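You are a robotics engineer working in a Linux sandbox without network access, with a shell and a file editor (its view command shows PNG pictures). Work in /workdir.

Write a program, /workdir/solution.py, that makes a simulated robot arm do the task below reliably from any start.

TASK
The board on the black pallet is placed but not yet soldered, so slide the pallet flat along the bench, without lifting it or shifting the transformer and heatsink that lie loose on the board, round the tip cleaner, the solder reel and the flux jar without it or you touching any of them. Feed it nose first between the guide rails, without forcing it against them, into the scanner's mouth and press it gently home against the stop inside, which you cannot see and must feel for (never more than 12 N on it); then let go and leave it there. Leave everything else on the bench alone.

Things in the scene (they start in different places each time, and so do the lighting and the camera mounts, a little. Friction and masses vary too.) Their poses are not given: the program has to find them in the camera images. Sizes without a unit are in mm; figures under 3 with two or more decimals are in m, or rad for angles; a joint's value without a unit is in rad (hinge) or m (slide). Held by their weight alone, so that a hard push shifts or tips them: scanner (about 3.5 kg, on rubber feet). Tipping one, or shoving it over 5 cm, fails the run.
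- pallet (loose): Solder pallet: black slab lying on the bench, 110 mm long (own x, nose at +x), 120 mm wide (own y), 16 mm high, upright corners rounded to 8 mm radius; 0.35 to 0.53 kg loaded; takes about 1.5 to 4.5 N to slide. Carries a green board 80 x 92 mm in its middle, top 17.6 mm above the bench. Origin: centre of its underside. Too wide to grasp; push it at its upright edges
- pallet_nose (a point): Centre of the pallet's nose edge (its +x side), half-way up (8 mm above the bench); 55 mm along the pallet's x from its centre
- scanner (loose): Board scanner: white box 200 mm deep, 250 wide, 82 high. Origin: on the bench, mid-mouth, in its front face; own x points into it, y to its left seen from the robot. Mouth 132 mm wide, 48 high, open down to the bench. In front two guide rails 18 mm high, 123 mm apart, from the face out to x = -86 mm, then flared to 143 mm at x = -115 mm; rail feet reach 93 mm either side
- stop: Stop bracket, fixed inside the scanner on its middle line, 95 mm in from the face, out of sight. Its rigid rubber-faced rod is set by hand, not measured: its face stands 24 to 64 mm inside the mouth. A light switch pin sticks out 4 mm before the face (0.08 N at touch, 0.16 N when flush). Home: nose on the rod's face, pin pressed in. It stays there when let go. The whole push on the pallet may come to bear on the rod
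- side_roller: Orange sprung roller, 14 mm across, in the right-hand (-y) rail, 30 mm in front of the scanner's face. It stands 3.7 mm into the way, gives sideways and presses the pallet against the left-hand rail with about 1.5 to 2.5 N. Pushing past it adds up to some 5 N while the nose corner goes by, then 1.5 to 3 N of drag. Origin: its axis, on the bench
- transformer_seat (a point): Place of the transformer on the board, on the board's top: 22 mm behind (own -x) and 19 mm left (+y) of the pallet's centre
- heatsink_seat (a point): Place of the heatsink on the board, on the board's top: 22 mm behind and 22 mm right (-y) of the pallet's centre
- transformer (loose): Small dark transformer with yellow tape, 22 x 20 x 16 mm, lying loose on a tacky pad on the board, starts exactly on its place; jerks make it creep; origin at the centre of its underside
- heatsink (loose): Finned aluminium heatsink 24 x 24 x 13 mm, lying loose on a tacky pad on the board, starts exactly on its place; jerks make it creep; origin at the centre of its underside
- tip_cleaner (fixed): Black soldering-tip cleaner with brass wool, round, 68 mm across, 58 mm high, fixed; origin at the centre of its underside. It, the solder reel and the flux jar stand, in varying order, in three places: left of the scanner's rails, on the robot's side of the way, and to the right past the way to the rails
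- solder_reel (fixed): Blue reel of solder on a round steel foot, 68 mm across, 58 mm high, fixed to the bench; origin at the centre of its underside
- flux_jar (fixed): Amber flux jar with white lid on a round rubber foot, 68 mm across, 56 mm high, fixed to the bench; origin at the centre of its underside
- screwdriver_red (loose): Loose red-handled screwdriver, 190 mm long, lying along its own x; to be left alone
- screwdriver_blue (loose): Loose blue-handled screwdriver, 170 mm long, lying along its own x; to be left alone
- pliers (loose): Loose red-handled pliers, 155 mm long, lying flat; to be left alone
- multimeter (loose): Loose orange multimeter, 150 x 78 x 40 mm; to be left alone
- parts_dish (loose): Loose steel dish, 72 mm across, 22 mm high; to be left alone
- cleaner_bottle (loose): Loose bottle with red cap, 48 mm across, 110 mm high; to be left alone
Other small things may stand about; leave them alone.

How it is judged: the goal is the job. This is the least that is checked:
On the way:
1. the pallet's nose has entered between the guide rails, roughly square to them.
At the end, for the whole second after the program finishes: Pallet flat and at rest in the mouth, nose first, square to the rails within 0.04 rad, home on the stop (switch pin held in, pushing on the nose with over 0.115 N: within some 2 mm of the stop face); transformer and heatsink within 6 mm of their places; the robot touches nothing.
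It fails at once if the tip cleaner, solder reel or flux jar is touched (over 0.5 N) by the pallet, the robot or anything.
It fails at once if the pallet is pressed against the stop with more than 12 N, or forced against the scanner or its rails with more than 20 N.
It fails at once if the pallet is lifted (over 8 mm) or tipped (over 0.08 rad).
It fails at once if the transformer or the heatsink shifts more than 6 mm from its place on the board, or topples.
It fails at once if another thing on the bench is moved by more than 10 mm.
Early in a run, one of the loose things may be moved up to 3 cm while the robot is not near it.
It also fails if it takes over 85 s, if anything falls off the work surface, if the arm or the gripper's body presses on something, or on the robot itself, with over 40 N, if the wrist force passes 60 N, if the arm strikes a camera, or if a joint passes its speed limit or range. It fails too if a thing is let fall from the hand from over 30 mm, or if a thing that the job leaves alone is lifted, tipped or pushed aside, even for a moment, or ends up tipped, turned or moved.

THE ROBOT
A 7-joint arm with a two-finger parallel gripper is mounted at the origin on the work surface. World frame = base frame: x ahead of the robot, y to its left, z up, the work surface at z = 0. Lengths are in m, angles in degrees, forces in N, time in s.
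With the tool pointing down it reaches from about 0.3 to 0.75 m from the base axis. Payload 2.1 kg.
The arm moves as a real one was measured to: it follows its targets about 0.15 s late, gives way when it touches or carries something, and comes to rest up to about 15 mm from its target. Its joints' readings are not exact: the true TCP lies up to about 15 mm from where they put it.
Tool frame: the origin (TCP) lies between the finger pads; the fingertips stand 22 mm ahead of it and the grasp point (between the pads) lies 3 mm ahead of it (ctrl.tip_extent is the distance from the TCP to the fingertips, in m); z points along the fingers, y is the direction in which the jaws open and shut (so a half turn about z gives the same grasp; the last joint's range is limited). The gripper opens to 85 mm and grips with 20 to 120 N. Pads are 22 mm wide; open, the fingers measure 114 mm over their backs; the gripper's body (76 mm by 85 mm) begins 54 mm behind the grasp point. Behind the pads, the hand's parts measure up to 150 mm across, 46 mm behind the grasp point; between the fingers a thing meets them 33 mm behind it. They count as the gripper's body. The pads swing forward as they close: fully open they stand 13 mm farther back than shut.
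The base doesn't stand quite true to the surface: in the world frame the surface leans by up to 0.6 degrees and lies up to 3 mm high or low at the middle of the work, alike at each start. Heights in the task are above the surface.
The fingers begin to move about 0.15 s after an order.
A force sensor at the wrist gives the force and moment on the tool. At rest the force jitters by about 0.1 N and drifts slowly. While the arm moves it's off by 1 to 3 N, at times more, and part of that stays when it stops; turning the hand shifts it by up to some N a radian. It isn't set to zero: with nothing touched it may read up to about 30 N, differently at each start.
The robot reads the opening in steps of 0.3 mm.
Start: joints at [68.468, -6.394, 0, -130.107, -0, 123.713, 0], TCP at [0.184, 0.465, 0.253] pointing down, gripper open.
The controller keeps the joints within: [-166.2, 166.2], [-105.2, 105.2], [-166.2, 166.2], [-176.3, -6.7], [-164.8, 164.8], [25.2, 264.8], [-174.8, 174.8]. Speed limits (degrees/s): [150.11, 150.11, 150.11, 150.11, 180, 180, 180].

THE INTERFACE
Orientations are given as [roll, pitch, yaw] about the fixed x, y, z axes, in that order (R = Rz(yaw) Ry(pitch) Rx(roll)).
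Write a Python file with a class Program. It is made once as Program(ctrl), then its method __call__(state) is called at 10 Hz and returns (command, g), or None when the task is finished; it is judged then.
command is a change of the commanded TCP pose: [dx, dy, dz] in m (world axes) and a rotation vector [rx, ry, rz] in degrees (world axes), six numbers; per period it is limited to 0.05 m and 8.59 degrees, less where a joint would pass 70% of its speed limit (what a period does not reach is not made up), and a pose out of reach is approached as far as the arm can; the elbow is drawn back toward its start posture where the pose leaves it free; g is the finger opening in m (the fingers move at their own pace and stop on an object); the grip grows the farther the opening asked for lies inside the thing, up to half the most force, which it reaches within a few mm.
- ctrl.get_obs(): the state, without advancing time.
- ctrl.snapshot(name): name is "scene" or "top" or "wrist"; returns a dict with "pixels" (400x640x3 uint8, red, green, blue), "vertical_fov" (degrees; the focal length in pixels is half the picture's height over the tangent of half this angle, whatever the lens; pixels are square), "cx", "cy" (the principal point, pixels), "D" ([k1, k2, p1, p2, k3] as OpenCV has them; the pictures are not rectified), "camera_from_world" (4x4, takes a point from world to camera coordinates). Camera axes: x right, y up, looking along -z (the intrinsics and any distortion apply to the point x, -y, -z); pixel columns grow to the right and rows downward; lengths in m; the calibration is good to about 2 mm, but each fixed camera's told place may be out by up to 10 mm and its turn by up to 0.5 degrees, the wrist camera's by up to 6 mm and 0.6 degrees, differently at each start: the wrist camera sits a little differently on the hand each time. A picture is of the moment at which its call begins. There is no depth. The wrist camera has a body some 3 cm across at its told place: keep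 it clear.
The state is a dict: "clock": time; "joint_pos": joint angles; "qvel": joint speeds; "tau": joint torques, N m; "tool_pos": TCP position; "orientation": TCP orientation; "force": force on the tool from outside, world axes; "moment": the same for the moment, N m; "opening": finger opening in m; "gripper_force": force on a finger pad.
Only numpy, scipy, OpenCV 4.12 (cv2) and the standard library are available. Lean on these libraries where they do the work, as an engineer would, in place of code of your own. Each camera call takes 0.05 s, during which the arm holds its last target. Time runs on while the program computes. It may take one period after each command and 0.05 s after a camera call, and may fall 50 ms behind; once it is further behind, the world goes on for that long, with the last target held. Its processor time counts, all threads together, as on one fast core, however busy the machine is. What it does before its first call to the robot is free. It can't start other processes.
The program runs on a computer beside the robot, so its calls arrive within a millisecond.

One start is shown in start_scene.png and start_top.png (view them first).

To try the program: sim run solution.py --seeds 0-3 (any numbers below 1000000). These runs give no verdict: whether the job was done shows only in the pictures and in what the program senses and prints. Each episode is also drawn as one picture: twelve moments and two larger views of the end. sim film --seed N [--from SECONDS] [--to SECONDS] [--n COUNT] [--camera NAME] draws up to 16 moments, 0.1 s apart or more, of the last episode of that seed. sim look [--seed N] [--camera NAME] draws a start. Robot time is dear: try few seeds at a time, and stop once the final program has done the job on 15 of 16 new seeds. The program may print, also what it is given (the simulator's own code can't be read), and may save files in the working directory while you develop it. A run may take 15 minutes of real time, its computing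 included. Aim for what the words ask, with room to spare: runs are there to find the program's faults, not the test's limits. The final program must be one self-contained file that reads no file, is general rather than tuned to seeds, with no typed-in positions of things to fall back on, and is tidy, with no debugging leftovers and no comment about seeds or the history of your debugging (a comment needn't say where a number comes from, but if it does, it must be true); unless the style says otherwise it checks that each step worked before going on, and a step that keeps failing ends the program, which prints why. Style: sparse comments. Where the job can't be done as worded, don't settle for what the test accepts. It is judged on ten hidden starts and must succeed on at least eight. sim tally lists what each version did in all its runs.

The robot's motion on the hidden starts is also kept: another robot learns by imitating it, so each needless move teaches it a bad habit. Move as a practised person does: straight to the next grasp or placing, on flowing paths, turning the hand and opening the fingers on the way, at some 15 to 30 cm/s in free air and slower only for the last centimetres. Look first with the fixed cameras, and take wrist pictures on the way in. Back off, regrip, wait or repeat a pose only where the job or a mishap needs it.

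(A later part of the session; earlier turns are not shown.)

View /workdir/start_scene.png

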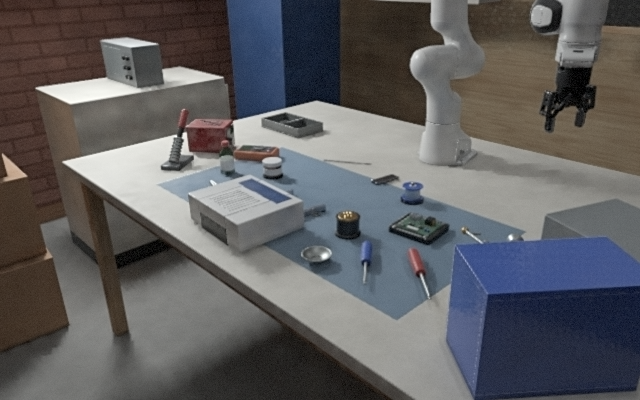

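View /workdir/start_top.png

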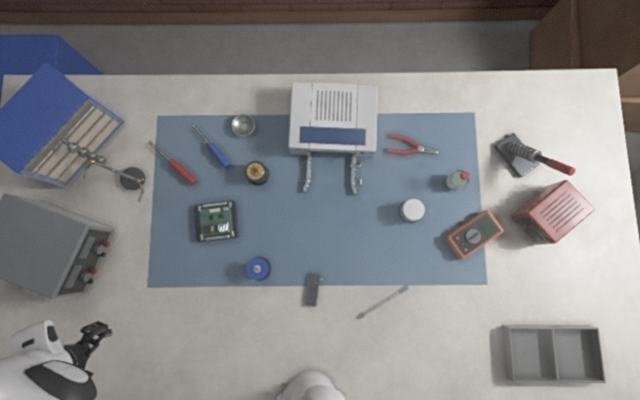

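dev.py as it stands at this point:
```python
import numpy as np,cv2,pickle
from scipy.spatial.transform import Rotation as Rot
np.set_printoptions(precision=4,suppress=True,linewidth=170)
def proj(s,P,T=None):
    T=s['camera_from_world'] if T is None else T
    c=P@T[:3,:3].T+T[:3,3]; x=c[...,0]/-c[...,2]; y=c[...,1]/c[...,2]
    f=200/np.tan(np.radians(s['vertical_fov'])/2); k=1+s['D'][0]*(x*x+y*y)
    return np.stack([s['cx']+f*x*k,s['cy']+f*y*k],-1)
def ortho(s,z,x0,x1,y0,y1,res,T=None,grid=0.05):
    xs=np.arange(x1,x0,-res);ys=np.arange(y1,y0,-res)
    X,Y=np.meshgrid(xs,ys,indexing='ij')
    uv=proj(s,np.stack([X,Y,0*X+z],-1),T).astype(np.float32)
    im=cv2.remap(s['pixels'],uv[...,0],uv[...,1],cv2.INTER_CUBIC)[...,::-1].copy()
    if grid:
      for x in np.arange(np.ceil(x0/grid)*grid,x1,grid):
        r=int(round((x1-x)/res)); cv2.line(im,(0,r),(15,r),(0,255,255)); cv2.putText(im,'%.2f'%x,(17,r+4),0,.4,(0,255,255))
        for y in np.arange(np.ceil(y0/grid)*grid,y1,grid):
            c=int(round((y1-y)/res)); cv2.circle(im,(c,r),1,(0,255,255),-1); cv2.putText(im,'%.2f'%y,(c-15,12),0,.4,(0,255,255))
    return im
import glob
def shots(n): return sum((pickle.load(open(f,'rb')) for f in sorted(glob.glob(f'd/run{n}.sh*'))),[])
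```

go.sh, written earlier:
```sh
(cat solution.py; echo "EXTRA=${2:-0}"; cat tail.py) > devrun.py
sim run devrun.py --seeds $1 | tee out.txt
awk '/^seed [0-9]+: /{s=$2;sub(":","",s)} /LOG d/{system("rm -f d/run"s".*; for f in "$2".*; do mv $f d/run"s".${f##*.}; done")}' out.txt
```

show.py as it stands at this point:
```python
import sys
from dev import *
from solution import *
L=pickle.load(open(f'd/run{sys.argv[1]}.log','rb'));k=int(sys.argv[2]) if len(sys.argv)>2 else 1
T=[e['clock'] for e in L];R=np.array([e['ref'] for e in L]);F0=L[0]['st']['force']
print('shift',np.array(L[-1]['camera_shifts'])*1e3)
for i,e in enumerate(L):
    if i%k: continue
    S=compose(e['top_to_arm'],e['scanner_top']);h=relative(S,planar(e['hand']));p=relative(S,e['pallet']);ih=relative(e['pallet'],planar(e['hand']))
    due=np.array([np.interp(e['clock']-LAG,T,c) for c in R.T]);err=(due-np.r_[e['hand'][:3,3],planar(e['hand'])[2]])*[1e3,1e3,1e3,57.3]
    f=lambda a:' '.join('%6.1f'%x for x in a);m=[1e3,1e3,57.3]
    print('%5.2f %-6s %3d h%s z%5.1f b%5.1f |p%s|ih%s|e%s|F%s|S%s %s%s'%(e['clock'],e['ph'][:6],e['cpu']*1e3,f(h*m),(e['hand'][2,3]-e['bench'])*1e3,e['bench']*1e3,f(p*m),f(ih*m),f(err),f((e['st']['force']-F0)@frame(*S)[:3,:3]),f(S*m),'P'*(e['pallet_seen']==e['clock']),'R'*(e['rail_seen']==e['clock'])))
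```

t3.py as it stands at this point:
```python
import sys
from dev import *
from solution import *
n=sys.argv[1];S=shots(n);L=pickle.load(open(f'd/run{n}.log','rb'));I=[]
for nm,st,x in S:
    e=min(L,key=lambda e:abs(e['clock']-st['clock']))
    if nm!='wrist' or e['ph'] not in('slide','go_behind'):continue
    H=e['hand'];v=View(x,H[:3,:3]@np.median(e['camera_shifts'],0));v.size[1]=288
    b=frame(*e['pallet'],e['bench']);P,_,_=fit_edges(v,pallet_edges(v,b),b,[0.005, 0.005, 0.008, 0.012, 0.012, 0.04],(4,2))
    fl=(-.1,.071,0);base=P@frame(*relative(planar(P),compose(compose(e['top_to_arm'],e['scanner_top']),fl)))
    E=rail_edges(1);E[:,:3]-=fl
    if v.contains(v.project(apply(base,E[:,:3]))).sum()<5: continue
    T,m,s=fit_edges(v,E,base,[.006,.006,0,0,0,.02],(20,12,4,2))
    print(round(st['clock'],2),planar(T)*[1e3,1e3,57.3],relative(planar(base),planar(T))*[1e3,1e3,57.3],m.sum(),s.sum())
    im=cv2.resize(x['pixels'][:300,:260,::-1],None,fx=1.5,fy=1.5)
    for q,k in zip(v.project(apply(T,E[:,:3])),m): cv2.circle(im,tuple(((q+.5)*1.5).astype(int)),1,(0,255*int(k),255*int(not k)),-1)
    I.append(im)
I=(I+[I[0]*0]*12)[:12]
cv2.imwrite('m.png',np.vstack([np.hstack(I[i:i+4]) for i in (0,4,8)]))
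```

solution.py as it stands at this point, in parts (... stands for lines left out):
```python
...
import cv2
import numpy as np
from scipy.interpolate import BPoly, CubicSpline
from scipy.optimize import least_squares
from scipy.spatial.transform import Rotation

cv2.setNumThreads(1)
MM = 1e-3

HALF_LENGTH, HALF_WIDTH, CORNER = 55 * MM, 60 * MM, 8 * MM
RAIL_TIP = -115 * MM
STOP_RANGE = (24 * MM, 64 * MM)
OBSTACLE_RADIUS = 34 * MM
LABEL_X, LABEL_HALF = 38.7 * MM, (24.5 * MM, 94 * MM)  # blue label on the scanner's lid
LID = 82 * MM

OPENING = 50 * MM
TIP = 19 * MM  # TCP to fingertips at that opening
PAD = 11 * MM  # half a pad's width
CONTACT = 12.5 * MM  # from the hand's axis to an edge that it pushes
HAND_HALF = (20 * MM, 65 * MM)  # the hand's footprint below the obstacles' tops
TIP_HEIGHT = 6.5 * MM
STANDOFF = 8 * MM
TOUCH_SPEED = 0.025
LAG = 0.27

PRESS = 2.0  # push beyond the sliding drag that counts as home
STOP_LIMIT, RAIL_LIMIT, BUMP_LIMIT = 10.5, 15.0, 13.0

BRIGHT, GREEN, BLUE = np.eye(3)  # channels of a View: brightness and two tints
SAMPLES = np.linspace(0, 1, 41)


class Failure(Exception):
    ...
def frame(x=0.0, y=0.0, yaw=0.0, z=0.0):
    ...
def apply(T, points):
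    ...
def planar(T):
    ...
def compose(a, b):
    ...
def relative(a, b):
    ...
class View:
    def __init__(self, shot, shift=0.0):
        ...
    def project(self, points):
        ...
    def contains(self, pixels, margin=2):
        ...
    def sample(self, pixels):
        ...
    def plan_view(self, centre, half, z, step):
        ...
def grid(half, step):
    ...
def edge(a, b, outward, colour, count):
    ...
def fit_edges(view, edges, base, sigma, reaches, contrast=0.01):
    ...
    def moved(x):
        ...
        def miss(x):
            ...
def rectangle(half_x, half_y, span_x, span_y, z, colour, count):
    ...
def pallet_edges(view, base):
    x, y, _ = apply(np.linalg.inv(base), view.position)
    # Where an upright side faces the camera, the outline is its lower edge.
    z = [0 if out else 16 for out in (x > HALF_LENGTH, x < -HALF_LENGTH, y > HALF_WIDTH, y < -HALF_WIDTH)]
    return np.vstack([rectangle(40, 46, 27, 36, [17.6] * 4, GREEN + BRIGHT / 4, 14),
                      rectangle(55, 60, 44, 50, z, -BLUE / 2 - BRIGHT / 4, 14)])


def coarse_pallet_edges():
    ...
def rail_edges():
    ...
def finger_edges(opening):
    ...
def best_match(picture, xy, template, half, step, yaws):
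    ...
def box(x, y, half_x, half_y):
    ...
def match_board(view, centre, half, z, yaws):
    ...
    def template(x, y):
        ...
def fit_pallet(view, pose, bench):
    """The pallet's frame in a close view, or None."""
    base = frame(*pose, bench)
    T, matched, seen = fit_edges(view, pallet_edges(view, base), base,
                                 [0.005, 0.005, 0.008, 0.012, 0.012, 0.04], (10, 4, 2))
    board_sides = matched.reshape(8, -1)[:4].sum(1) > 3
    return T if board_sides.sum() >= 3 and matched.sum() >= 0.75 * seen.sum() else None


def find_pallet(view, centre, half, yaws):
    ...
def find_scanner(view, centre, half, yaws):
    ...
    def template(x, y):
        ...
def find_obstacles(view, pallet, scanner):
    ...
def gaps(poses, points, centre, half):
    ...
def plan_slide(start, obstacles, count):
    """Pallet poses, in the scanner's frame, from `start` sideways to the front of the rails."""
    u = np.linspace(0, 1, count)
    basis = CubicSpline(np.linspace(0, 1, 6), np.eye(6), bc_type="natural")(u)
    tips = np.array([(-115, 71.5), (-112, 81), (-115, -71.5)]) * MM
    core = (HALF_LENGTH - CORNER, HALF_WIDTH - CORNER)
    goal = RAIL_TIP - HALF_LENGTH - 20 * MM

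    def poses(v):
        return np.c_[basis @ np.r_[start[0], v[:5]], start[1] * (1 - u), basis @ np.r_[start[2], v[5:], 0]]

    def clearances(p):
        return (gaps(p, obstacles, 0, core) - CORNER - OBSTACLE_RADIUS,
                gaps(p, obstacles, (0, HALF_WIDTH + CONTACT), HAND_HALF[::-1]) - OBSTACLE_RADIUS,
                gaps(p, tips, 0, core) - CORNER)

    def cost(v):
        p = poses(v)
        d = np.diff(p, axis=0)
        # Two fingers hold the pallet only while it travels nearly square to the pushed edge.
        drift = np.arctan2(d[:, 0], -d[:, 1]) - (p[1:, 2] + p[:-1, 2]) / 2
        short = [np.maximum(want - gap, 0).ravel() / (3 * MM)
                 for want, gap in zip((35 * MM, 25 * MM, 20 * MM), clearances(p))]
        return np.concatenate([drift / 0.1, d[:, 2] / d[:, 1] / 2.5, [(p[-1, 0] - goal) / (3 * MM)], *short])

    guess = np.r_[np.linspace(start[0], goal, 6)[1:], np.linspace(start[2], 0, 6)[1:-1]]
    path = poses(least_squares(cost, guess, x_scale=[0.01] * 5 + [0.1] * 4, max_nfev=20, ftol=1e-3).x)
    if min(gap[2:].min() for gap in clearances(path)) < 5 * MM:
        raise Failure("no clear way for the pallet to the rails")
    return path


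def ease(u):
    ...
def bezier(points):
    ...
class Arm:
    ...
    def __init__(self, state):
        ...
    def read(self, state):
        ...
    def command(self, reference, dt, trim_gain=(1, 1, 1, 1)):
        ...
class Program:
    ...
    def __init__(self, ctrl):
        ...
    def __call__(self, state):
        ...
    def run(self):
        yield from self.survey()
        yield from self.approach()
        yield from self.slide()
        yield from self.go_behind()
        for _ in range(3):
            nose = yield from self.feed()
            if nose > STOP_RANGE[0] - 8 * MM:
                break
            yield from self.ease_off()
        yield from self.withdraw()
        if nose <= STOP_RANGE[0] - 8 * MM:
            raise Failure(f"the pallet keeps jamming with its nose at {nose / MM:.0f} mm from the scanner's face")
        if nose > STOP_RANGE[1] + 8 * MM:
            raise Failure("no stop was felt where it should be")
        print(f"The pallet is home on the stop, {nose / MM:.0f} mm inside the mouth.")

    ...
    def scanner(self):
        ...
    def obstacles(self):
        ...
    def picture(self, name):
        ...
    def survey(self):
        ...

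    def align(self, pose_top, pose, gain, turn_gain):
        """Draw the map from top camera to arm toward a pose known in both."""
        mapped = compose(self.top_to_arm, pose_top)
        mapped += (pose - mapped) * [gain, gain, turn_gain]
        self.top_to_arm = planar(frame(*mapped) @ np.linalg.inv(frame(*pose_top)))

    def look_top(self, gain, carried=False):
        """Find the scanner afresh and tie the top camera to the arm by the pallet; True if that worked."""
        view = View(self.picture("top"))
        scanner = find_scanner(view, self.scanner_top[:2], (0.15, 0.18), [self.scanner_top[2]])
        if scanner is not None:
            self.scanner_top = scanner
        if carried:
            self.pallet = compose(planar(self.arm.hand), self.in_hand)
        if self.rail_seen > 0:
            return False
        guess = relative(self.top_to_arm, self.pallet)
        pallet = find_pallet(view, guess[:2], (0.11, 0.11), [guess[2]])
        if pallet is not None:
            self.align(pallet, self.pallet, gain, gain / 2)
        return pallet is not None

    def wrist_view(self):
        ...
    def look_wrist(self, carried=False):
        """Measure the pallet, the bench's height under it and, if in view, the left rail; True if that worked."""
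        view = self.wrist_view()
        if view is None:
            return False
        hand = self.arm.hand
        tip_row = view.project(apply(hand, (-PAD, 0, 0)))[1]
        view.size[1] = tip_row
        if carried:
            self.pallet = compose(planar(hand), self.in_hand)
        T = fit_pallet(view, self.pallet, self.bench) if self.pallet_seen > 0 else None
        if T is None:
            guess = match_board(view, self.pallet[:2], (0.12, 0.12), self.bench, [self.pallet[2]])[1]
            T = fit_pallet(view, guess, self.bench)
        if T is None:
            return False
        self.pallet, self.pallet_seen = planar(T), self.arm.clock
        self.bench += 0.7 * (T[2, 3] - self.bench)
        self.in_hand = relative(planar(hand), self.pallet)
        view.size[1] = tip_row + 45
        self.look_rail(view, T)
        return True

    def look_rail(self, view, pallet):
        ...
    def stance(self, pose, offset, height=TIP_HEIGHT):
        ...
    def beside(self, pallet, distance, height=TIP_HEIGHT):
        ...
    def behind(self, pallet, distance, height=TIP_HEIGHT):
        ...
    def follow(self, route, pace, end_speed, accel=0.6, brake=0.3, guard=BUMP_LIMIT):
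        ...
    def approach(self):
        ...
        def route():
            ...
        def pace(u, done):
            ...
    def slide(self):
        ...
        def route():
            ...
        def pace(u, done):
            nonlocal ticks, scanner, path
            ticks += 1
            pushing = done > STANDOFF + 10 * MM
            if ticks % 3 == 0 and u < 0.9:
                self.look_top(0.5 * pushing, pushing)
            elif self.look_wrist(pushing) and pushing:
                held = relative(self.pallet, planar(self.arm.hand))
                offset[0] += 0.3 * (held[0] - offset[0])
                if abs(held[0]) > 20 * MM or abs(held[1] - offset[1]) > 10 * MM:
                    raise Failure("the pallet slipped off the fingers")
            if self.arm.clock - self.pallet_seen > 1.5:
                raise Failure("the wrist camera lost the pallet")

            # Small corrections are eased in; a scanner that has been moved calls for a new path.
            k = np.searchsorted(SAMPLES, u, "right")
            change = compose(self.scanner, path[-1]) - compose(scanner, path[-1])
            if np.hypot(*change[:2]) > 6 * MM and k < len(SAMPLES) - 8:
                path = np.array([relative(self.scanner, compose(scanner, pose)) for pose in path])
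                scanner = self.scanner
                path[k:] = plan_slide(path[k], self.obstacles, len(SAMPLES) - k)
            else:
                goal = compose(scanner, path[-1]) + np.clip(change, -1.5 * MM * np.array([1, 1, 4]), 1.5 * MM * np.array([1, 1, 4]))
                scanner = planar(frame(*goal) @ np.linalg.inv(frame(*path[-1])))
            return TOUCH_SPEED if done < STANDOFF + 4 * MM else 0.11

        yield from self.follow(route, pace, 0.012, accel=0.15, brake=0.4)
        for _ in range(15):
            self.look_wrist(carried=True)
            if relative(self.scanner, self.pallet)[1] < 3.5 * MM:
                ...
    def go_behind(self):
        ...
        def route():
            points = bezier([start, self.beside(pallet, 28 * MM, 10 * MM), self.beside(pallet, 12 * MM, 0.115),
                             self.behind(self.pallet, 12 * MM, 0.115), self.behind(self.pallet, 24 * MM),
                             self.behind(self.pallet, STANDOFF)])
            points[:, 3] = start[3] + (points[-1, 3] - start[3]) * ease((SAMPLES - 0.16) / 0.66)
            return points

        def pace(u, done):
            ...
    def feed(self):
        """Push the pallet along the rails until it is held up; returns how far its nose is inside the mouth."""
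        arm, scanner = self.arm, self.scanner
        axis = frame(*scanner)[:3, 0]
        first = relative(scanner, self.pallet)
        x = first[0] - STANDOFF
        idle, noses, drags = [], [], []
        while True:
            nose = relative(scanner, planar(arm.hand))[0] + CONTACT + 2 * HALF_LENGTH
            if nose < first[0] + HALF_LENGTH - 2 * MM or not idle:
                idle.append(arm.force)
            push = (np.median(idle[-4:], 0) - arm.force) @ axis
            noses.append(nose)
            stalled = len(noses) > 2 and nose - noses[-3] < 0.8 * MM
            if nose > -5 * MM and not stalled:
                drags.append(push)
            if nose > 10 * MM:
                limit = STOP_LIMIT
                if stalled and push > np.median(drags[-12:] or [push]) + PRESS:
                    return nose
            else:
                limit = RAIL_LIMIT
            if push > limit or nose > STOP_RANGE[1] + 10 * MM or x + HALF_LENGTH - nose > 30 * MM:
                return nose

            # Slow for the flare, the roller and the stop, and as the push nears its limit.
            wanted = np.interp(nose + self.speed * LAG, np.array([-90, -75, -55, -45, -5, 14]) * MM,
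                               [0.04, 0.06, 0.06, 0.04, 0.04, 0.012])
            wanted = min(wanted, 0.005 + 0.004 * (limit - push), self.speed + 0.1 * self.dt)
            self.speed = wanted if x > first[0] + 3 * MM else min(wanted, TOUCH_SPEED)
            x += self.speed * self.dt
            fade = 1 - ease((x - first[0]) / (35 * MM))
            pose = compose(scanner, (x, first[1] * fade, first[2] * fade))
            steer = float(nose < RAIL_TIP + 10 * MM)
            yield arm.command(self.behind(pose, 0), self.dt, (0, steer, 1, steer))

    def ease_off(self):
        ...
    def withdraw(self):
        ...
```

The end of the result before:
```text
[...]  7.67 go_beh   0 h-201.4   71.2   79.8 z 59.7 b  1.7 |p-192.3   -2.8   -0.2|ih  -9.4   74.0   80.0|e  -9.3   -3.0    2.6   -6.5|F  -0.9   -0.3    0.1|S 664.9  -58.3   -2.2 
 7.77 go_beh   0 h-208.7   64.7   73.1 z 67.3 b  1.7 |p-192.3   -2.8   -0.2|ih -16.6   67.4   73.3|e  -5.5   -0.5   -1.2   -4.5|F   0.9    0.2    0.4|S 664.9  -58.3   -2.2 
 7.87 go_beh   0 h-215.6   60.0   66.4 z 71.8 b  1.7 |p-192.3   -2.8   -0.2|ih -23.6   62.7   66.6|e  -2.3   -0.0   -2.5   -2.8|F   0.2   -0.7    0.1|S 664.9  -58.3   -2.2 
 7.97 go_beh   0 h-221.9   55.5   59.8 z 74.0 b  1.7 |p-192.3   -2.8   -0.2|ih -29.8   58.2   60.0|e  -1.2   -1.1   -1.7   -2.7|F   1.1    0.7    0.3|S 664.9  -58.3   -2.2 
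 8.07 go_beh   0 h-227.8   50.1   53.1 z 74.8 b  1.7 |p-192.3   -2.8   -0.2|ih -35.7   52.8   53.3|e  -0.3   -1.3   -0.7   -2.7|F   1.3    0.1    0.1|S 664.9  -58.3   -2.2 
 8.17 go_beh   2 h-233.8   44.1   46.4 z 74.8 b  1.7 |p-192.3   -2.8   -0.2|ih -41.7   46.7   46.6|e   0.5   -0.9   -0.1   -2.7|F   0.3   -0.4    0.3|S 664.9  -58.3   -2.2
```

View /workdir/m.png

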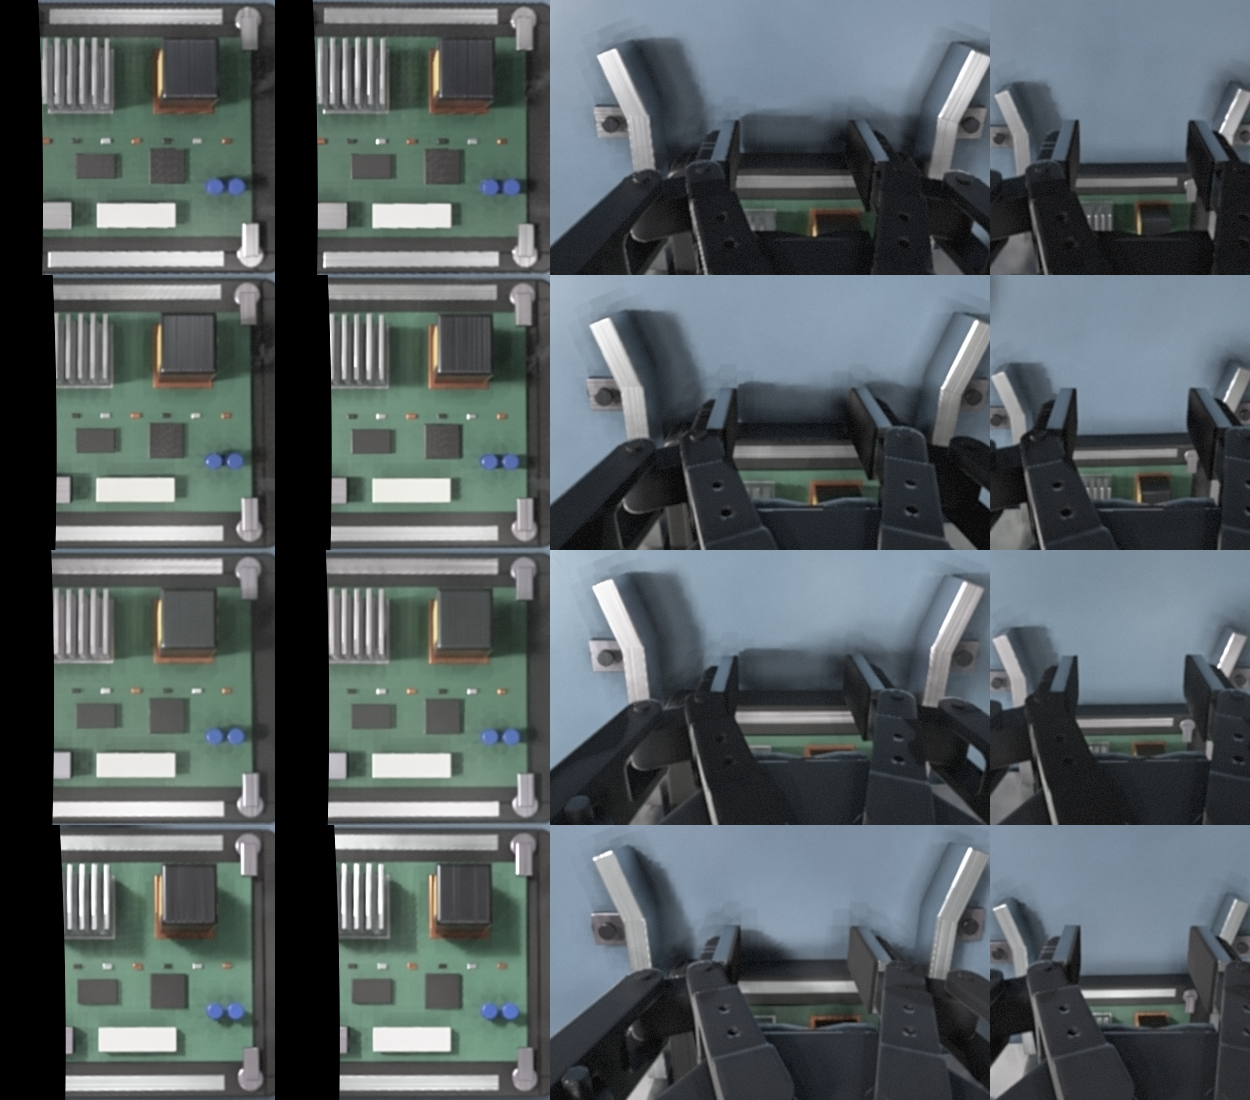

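```bash
cd /workdir; cat > t4.py <<'E'
import sys
from dev import *
from solution import *
I=[]
for n in sys.argv[1:]:
  S=shots(n);L=pickle.load(open(f'd/run{n}.log','rb'))
  for nm,st,x in S:
    e=min(L,key=lambda e:abs(e['clock']-st['clock']))
    if nm!='wrist' or e['ph'] not in('approach','slide','go_behind') or e['pallet_seen']==st['clock'] or not e['camera_shifts']:continue
    H=e['hand'];v=View(x,H[:3,:3]@np.median(e['camera_shifts'],0));v.size[1]=v.project(apply(H,(-PAD,0,0)))[1]
    b=frame(*e['pallet'],e['bench']);E=pallet_edges(v,b);T,m,s=fit_edges(v,E,b,[0.005, 0.005, 0.008, 0.012, 0.012, 0.04],(10,4,2))
    print(n,round(st['clock'],2),m.reshape(8,-1).sum(1),s.reshape(8,-1).sum(1),fit_pallet(v,e['pallet'],e['bench']) is not None)
    im=x['pixels'][:300,60:560,::-1].copy()
    for q,k in zip(v.project(apply(T,E[:,:3])),m): cv2.circle(im,tuple((q+.5-[60,0]).astype(int)),1,(0,255*int(k),255*int(not k)),-1)
    I.append(im)
I=(I[::max(1,len(I)//9)]+[np.zeros((300,500,3),'u1')]*9)[:9]
cv2.imwrite('m.png',np.vstack([np.hstack(I[i:i+3]) for i in (0,3,6)]))
E
python3 t4.py 2 3 4 5
```

View /workdir/m.png

```text
2 6.18 [14  1 14  0 12 12  0  0] [14 14 14  0 12 12  0  0] False
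3 5.08 [13  3 14  0 11 11  0  0] [13 13 14  0 11 11  0  0] False
3 5.23 [13  2 14  0 11 11  0  0] [13 13 14  0 11 11  0  0] False
3 5.53 [13  3 14  0 11 11  0  0] [13 13 14  0 11 11  0  0] False
3 5.68 [13  3 14  0 11 11  0  0] [13 13 14  0 11 11  0  0] False
3 5.98 [13  2 14  0 11 11  0  0] [13 13 14  0 11 11  0  0] False
3 6.13 [13  2 14  0 11 11  0  0] [13 13 14  0 11 11  0  0] False
3 7.78 [12  1 14  0 10 11 13  0] [12 12 14  0 10 11 14  0] False
3 7.93 [11  1 14  0 10 10 14  0] [11 11 14  0 10 10 14  0] False
5 2.42 [10  2 14  0  9 10 14  0] [10 10 14  0  9 10 14  0] False
5 2.57 [10  3 14  0  9 10 14  0] [10 11 14  0  9 10 14  0] False
5 2.87 [12  1 14  0 10 11  0  0] [12 12 14  0 10 11  0  0] False
5 3.02 [12  1 14  0 11 11  0  0] [12 12 14  0 11 11  0  0] False
5 3.32 [9 7 2 0 8 9 2 0] [ 9  9 14  0  8  9 14  0] False
```

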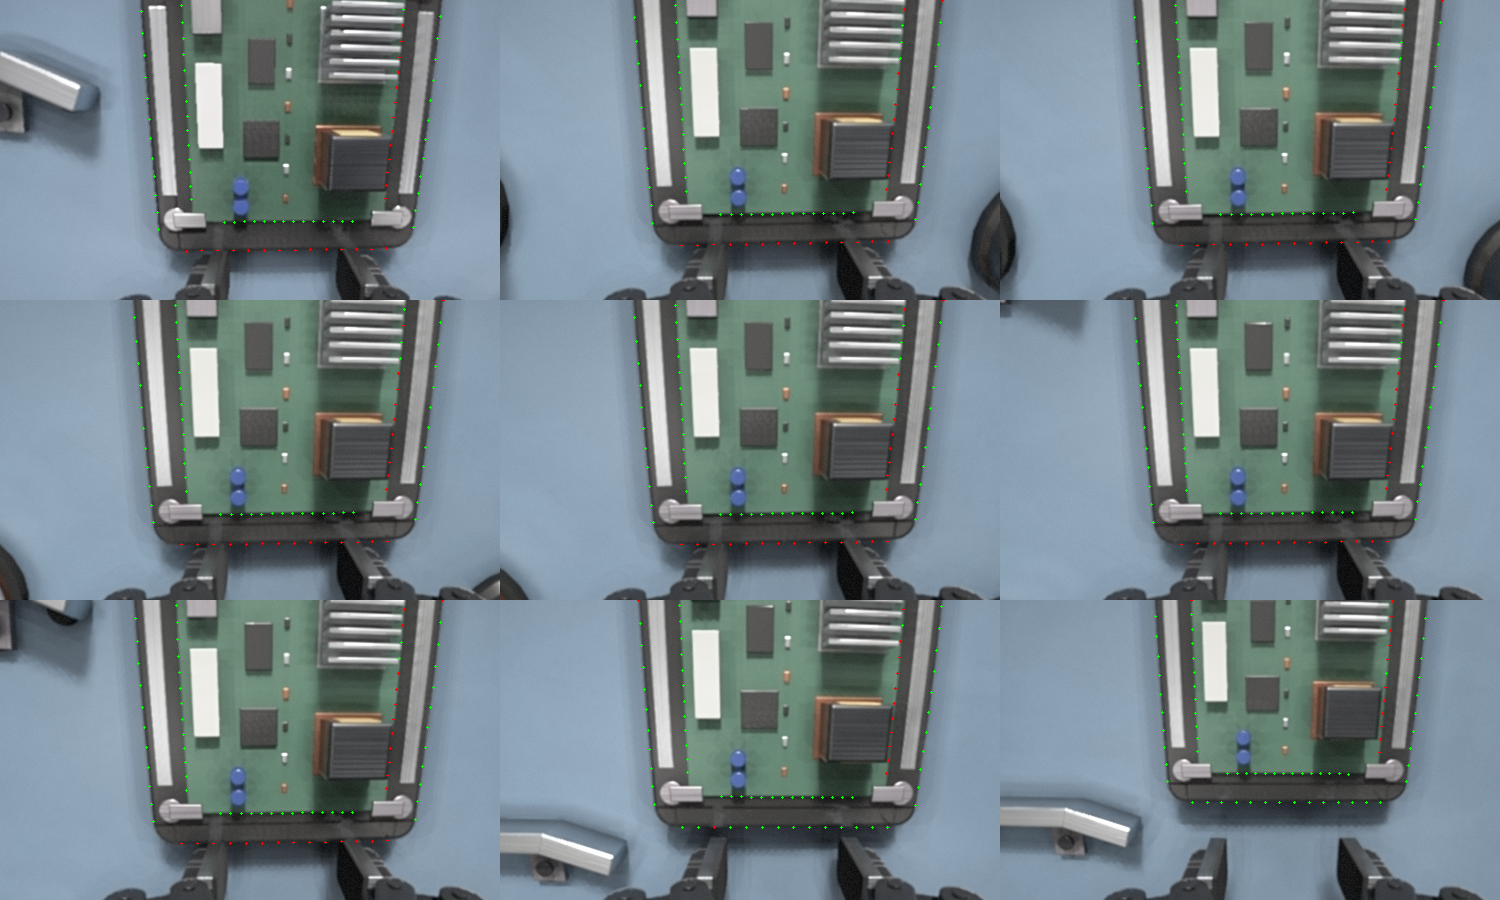

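```bash
cd /workdir; python3 - <<'E'
s=open('solution.py').read()
def rep(a,b):
    global s
    assert s.count(a)==1,(s.count(a),a)
    s=s.replace(a,b)
rep('''    return np.vstack([rectangle(40, 46, 27, 36, [17.6] * 4, GREEN + BRIGHT / 4, 14),
                      rectangle(55, 60, 44, 50, z, -BLUE / 2 - BRIGHT / 4, 14)])
''','''    outline = rectangle(55, 60, 44, 50, z, -BLUE / 2 - BRIGHT / 4, 14)
    board = rectangle(40, 46, 27, 36, [17.6] * 4, GREEN + BRIGHT / 4, 14)
    # The loose parts hide the board's rear edge.
    return np.vstack([outline, board[board[:, 6] >= 0]])
''')
rep('''    board_sides = matched.reshape(8, -1)[:4].sum(1) > 3
    return T if board_sides.sum() >= 3 and matched.sum() >= 0.75 * seen.sum() else None
''','''    nose, rear, _, _, board_nose, board_left, _ = matched.reshape(7, -1).sum(1) > 3
    return T if (nose or board_nose) and rear and board_left and matched.sum() >= 0.75 * seen.sum() else None
''')
rep('''    def look_top(self, gain, carried=False):''','''    def carry(self):
        """Take the pallet's estimate along with the fingers that push its left edge."""
        hand = planar(self.arm.hand)
        if relative(hand, self.pallet)[0] > -HALF_WIDTH - CONTACT:
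            self.pallet = compose(hand, (-HALF_WIDTH - CONTACT, *self.in_hand[1:]))

    def look_top(self, gain, carried=False):''')
rep('''            self.pallet = compose(planar(self.arm.hand), self.in_hand)
''','''            self.carry()
''')
rep('''            self.pallet = compose(planar(hand), self.in_hand)
''','''            self.carry()
''')
rep('''            pushing = done > STANDOFF + 10 * MM
            if ticks % 3 == 0 and u < 0.9:
                self.look_top(0.5 * pushing, pushing)
            elif self.look_wrist(pushing) and pushing:
''','''            if ticks % 3 == 0 and u < 0.9:
                self.look_top(0.5, carried=True)
            elif self.look_wrist(carried=True) and done > STANDOFF + 20 * MM:
''')
rep('''                goal = compose(scanner, path[-1]) + np.clip(change, -1.5 * MM * np.array([1, 1, 4]), 1.5 * MM * np.array([1, 1, 4]))
''','''                most = np.array([1.5 * MM, 1.5 * MM, 0.006])
                goal = compose(scanner, path[-1]) + np.clip(change, -most, most)
''')
rep('''np.c_[basis @ np.r_[start[0], v[:5]], start[1] * (1 - u), basis''','''np.c_[basis @ np.r_[start[0], v[:5]], y, basis''')
rep('''    goal = RAIL_TIP - HALF_LENGTH - 20 * MM
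''','''    goal = RAIL_TIP - HALF_LENGTH - 20 * MM
    y = np.linspace(start[1], 1.5 * MM, count)
''')
rep("relative(self.scanner, self.pallet)[1] < 3.5 * MM","relative(self.scanner, self.pallet)[1] < 5 * MM")
rep('''            if nose > 10 * MM:
                limit = STOP_LIMIT
                if stalled and push > np.median(drags[-12:] or [push]) + PRESS:
                    return nose
            else:
                limit = RAIL_LIMIT
            if push > limit or nose > STOP_RANGE[1] + 10 * MM or x + HALF_LENGTH - nose > 30 * MM:
                return nose
''','''            if nose > HOME[0] and stalled and push > min(np.median(drags[-12:] or [push]) + PRESS, STOP_LIMIT):
                return nose
            if push > RAIL_LIMIT or nose > HOME[1] or x + HALF_LENGTH - nose > 30 * MM:
                return nose
''')
rep("0.004 * (limit - push)","0.004 * (RAIL_LIMIT - push)")
rep("-45, -5, 14]","-45, -8, 12]")
rep("STOP_RANGE = (24 * MM, 64 * MM)","HOME = (14 * MM, 74 * MM)  # where the stop's face may stand, with 10 mm for error")
rep("if nose > STOP_RANGE[0] - 8 * MM:","if nose > HOME[0]:")
rep("if nose <= STOP_RANGE[0] - 8 * MM:","if nose <= HOME[0]:")
rep("if nose > STOP_RANGE[1] + 8 * MM:","if nose > HOME[1]:")
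rep("STOP_LIMIT, RAIL_LIMIT, BUMP_LIMIT = 10.5,","STOP_LIMIT, RAIL_LIMIT, BUMP_LIMIT = 9.5,")
rep("self.behind(self.pallet, 24 * MM)","self.behind(self.pallet, 22 * MM)")
open('solution.py','w').write(s)
E
python3 t4.py 2 3 4 5 2>&1 | tail -1; sed -i 's/reshape(8/reshape(7/g' t4.py; python3 t4.py 2 3 4 5 | grep -c False; rm d/run[1-4].sh*; bash go.sh 6-9 1 | grep -v -e LOG -e drawn -e printed; python3 summ.py 6 7 8 9; python3 chk.py 6 7 8 9
```

```text
ValueError: cannot reshape array of size 98 into shape (8,newaxis)
1
seed 6: ran (20.75 s, 0.1 s of it while the program computed)
  peaks (forces smoothed over 0.04 s; joint_speed as a share of its limit): {'wrist_N': 7.37, 'joint_speed': 0.35}
    The pallet is home on the stop, 54 mm inside the mouth.
seed 7: ran (20.67 s, 0.28 s of it while the program computed)
  peaks (forces smoothed over 0.04 s; joint_speed as a share of its limit): {'wrist_N': 8.16, 'joint_speed': 0.36}
    The pallet is home on the stop, 55 mm inside the mouth.
seed 8: ran (17.82 s, 0.07 s of it while the program computed)
  peaks (forces smoothed over 0.04 s; joint_speed as a share of its limit): {'wrist_N': 6.87, 'joint_speed': 0.34}
    The pallet is home on the stop, 25 mm inside the mouth.
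seed 9: ran (20.49 s, 0.09 s of it while the program computed)
  peaks (forces smoothed over 0.04 s; joint_speed as a share of its limit): {'wrist_N': 6.2, 'joint_speed': 0.37}
    The pallet is home on the stop, 47 mm inside the mouth.
4 run
6: T19.4 cpu0.19 dtmax0.15 cam [-2.9 -3.  -4.9] map [ 9.  -3.6  0.3] moved S [24. -3.  0.] P [-3. -2.  1.]
   slide z 4.6..7.7 slip 1.6..2.4 depth 72.6..73.2 yaw 89.7..90.1 clear pal 36 hand 25 rail 23 looks 24 33 rail 1 end [-190.2    0.3    0.1] step -0
   feed z 5.8..7.9 push flare 2.8 roller 4.1 drag 3.6 peak 5.7 Fy -3.7..0.0 Fz -0.6..3.5 end [-68.3  -2.1  -0.2] nose 54.2
7: T19.2 cpu0.20 dtmax0.15 cam [-2.9  0.5 -2.1] map [8.8 0.2 2.2] moved S [-14.  -7.  -0.] P [-3. -2.  1.]
   slide z 4.5..7.5 slip 2.1..2.1 depth 72.4..72.5 yaw 89.6..89.6 clear pal 49 hand 41 rail 16 looks 23 31 rail 6 end [-190.9    0.7    0.1] step -0
   feed z 6.2..8.5 push flare 5.0 roller 3.8 drag 3.8 peak 5.8 Fy -3.5..1.1 Fz -0.7..5.7 end [-67.1  -2.6  -0.8] nose 55.4
8: T16.4 cpu0.23 dtmax0.15 cam [-4.2  0.8 -2. ] map [6.3 4.1 2.3] moved S [15.  3. -0.] P [ 5. -1.  0.]
   slide z 4.6..6.9 slip 1.5..1.6 depth 72.5..72.7 yaw 90.1..90.2 clear pal 40 hand 31 rail 18 looks 22 30 rail 5 end [-192.7    1.8    0. ] step -0
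   feed z 6.3..8.6 push flare 2.5 roller 3.4 drag 3.4 peak 5.7 Fy -2.0..0.8 Fz -1.1..3.8 end [-97.   -1.4  -0.7] nose 25.5
9: T19.1 cpu0.21 dtmax0.15 cam [-3.  -3.7 -1.6] map [-3.3 -9.6  1.4] moved S [19.  7.  0.] P [-6. -0.  0.]
   slide z 4.3..7.3 slip 1.5..1.6 depth 73.4..73.6 yaw 89.9..90.0 clear pal 34 hand 25 rail 16 looks 26 35 rail 12 end [-192.6    0.4   -0.2] step 0
   feed z 5.9..8.3 push flare 1.5 roller 2.9 drag 2.2 peak 4.8 Fy -2.3..0.5 Fz -0.2..2.9 end [-75.6  -1.9  -0.3] nose 46.9
6 stall dF [-1.7 -0.2  0.8] lever 269 | sliding lever 265 | tip z by rails:6.2(55/67) y 1.8 x 8.5
7 stall dF [-1.6 -0.1  0.5] lever 268 | sliding lever 281 | tip z by rails:4.5(62/70) y 2.1 x 7.1
8 stall dF [-2.1 -0.2  1.1] lever 248 | sliding lever 281 | tip z by rails:5.0(36/41) y 0.7 x 6.9
9 stall dF [-2.2  0.2  1. ] lever 253 | sliding lever 305 | tip z by rails:6.0(58/66) y 0.4 x 5.9
```

```bash
cd /workdir; sed -i 's/rail_edges(1)/rail_edges()/' t3.py; python3 t3.py 6; python3 show.py 7 | grep feed | head -42 | cut -c1-50,95-150; cat > depth.py <<'E'
import sys
from dev import *
from solution import *
for n in sys.argv[1:]:
    S=shots(n);L=pickle.load(open(f'd/run{n}.log','rb'));fd=[e for e in L if e['ph']=='feed'];Sc=compose(fd[0]['top_to_arm'],fd[0]['scanner_top'])
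    E=rail_edges();E=np.vstack([E,E*np.array([1,-1,1]*3+[1,1,1])]);out=[]
    W=[s for s in S if s[0]=='wrist' and s[1]['clock']>fd[-1]['clock']]
    nose0=relative(Sc,planar(L[L.index(fd[-1])+1]['hand'] if 0 else fd[-1]['hand']))[0]+.1225
    for nm,st,x in W:
        H=Arm(st).hand;v=View(x,H[:3,:3]@np.median(L[-1]['camera_shifts'],0));row=v.project(apply(H,(-PAD,0,0)))[1];v.size[1]=row+35
        T,m,s=fit_edges(v,E,frame(*Sc,L[-1]['bench']),[.006,.006,.006,0,0,.02],(14,8,4,2));v.size[1]=400
        B=np.vstack([edge((-54,-15,18),(-54,15,18),(-1,0,0),BRIGHT,10),edge((-47,-15,18),(-47,15,18),(1,0,0),BRIGHT,10)])
        P,m2,_=fit_edges(v,B,T@frame(nose0-.055+.004),[.008,0,0,0,0,.03],(12,6,3))
        r=relative(planar(T),planar(P));out.append('%.1f yaw %.1f (%d/%d,%d) tipz %.1f'%(r[0]*1e3+55,r[2]*57.3,m.sum(),s.sum(),m2.sum(),(H[2,3]-T[2,3])*1e3))
    print(n,'felt %.1f'%(nose0*1e3),'seen',out)
E
python3 depth.py 5 6 7 8 9
```

View /workdir/m.png

```text
6.0 [612.1599 -36.9633  -0.3352] [-1.3219 -0.7387  0.8031] 11 11
6.15 [611.4617 -37.2826  -1.0032] [-0.8711 -0.4467  0.1235] 26 34
6.45 [609.8983 -37.2713   0.1485] [-2.4587 -0.5345  1.2959] 22 37
6.6 [609.2342 -37.1671   0.4817] [-3.1231 -0.4438  1.6293] 24 41
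6.75 [608.9327 -37.1849   0.6135] [-3.4237 -0.4659  1.7611] 25 43
6.9 [608.7853 -37.2726   0.7367] [-3.5691 -0.5547  1.8842] 27 43
7.05 [608.4142 -37.2506   0.8105] [-3.94   -0.5426  1.9581] 26 45
7.2 [608.4017 -37.2777   0.7346] [-3.9532 -0.5682  1.8822] 27 47
7.35 [608.017  -37.4399   0.8594] [-4.3352 -0.7419  2.007 ] 28 49
7.5 [608.0693 -37.3822   0.8889] [-4.2842 -0.6816  2.0365] 28 48
7.65 [608.4023 -37.2339   0.8519] [-3.9473 -0.5273  1.9995] 28 49
7.8 [608.6583 -37.6073   0.4233] [-3.6824 -0.8934  1.571 ] 33 57
 9.28 feed     0 h-270.2   -0.6    1.2 z  8.5 b  0 1.0|e   0.8    1.2    1.6   -1.0|F  -0.3   -1.0   -1.0|
 9.38 feed     0 h-267.1   -0.2    0.9 z  6.6 b  0 0.8|e  -0.6    0.7    0.7   -0.8|F  -0.6   -0.7   -0.1|
 9.47 feed     0 h-263.7    0.2    0.7 z  6.5 b  0 0.6|e  -1.9    0.3    0.0   -0.6|F  -0.5   -1.0   -0.4|
 9.57 feed     0 h-260.4    0.7    0.6 z  7.2 b  0 0.4|e  -2.8   -0.2   -0.7   -0.4|F  -1.4   -1.1   -0.7|
 9.68 feed     0 h-258.7    0.9    0.3 z  7.2 b  0 0.2|e  -2.0   -0.4   -0.7   -0.2|F  -2.0   -1.1    1.3|
 9.82 feed     0 h-255.8    1.2    0.2 z  7.2 b  0 0.1|e  -1.1   -0.7   -0.7   -0.1|F  -1.8   -1.2    1.0|
 9.93 feed     1 h-253.8    1.5    0.2 z  7.2 b  0 0.0|e  -0.7   -1.0   -0.7   -0.0|F  -1.5   -1.4    0.4|
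10.03 feed     0 h-250.8    1.7    0.1 z  7.3 b  0-0.0|e  -1.3   -1.2   -0.8    0.0|F  -1.7   -0.3    0.0|
10.12 feed     0 h-246.6    1.9    0.1 z  7.3 b  0-0.1|e  -2.6   -1.4   -0.8    0.1|F  -1.4   -0.4    0.1|
10.22 feed     0 h-241.8    1.9    0.0 z  7.3 b  0-0.1|e  -3.4   -1.5   -0.8    0.1|F  -1.7    0.0    0.3|
10.32 feed     1 h-236.9    1.8   -0.0 z  7.3 b  0-0.2|e  -4.3   -1.5   -0.8    0.1|F  -2.1   -0.8    0.9|
10.43 feed     1 h-232.2    1.7   -0.1 z  7.4 b  0-0.2|e  -5.0   -1.4   -0.9    0.1|F  -1.8   -0.7    1.7|
10.53 feed     0 h-227.7    1.5   -0.1 z  7.4 b  0-0.2|e  -5.5   -1.3   -0.9    0.1|F  -2.1   -1.4    2.2|
10.68 feed     0 h-222.0    1.4   -0.2 z  7.3 b  0-0.3|e  -5.3   -1.2   -0.8    0.2|F  -2.0   -0.6    2.1|
10.78 feed     1 h-219.2    1.4   -0.2 z  7.1 b  0-0.3|e  -4.1   -1.3   -0.6    0.2|F  -2.4   -1.0    1.9|
10.88 feed     0 h-215.7    1.5   -0.2 z  7.1 b  0-0.4|e  -4.5   -1.3   -0.6    0.2|F  -2.1   -1.0    1.0|
10.97 feed     0 h-211.4    1.6   -0.2 z  7.2 b  0-0.4|e  -5.5   -1.5   -0.7    0.2|F  -1.6   -0.7    0.8|
11.07 feed     0 h-207.0    1.6   -0.4 z  7.1 b  0-0.5|e  -5.1   -1.5   -0.6    0.4|F  -5.5   -2.4    5.4|
11.18 feed     0 h-203.5    0.4   -0.5 z  7.3 b  0-0.7|e  -3.1   -0.3   -0.8    0.5|F  -2.0   -1.3   -0.9|
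11.28 feed     0 h-196.8    0.7   -0.5 z  7.2 b  0-0.7|e  -4.3   -0.6   -0.7    0.5|F  -2.2   -1.7    2.4|
11.38 feed     0 h-190.5    1.5   -0.5 z  7.2 b  0-0.7|e  -5.8   -1.3   -0.7    0.5|F  -2.4   -1.3    1.2|
11.53 feed     1 h-182.5    1.7   -0.6 z  6.9 b  0-0.7|e  -5.2   -1.6   -0.4    0.6|F  -2.3   -1.9    1.5|
11.62 feed     0 h-178.8    1.5   -0.6 z  6.5 b  0-0.8|e  -3.4   -1.4    0.0    0.6|F  -2.5   -1.8    2.3|
11.72 feed     0 h-174.8    1.3   -0.6 z  6.4 b  0-0.8|e  -4.2   -1.2    0.1    0.6|F  -2.5   -2.3    1.6|
11.82 feed     0 h-170.6    1.1   -0.6 z  6.5 b  0-0.8|e  -5.2   -1.0   -0.0    0.6|F  -2.4   -2.3    1.2|
11.93 feed     0 h-166.6    1.0   -0.6 z  6.6 b  0-0.8|e  -5.1   -0.9   -0.1    0.6|F  -2.0   -2.3    1.9|
12.03 feed     0 h-162.7    0.9   -0.6 z  6.5 b  0-0.8|e  -5.0   -0.7   -0.0    0.6|F  -2.4   -2.0    1.6|
12.12 feed     0 h-158.9    0.8   -0.6 z  6.4 b  0-0.8|e  -4.9   -0.7    0.1    0.6|F  -2.2   -2.1    1.8|
12.22 feed     0 h-155.0    0.7   -0.7 z  6.2 b  0-0.8|e  -4.8   -0.6    0.3    0.7|F  -2.1   -2.2    1.5|
12.38 feed     0 h-150.9    0.2   -0.7 z  6.2 b  0-0.9|e  -2.8   -0.2    0.3    0.7|F  -3.6   -2.3    1.7|
12.47 feed     0 h-148.9    0.1   -0.8 z  6.3 b  0-0.9|e  -0.9   -0.1    0.2    0.8|F  -4.1   -3.4    1.4|
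12.57 feed     0 h-145.6   -0.1   -0.8 z  6.3 b  0-0.9|e  -1.2    0.1    0.2    0.8|F  -3.9   -3.3    1.4|
12.68 feed     0 h-141.6   -0.3   -0.8 z  6.4 b  0-0.9|e  -2.2    0.4    0.1    0.8|F  -3.5   -2.6    1.9|
12.78 feed     0 h-137.4   -0.5   -0.8 z  6.4 b  0-0.9|e  -2.3    0.6    0.1    0.8|F  -3.9   -3.3    2.0|
12.88 feed     0 h-133.4   -0.8   -0.8 z  6.5 b  0-0.9|e  -2.4    0.8    0.0    0.8|F  -4.2   -2.9    2.2|
12.97 feed     0 h-129.6   -1.0   -0.8 z  6.5 b  0-0.9|e  -2.2    1.1   -0.0    0.8|F  -4.1   -3.0    2.6|
13.07 feed     0 h-126.3   -1.2   -0.8 z  6.6 b  0-0.9|e  -2.2    1.3   -0.1    0.8|F  -3.9   -3.8    2.8|
13.22 feed     0 h-122.3   -1.5   -0.8 z  6.6 b  0-0.9|e  -1.9    1.5   -0.1    0.8|F  -4.3   -3.7    3.2|
13.32 feed     0 h-120.6   -1.6   -0.8 z  6.7 b  0-0.9|e  -1.1    1.6   -0.2    0.8|F  -3.8   -4.1    2.7|
13.43 feed     0 h-118.9   -1.7   -0.8 z  6.7 b  0-0.9|e  -1.3    1.7   -0.2    0.8|F  -4.4   -3.9    2.8|
13.53 feed     0 h-117.1   -1.8   -0.8 z  6.7 b  0-0.9|e  -1.6    1.8   -0.2    0.8|F  -4.4   -4.0    2.9|
13.62 feed     1 h-115.3   -1.9   -0.8 z  6.8 b  0-1.0|e  -1.6    1.9   -0.3    0.8|F  -4.2   -3.8    3.1|
5 felt 54.9 seen ['56.0 yaw -0.1 (46/57,20) tipz 71.1']
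6 felt 54.2 seen ['59.1 yaw -0.2 (53/61,20) tipz 69.2']
7 felt 55.4 seen ['59.3 yaw 0.3 (52/61,20) tipz 68.3']
8 felt 25.5 seen ['29.4 yaw 0.0 (24/27,20) tipz 70.7']
9 felt 46.9 seen ['48.8 yaw 0.1 (46/53,20) tipz 69.9']
```

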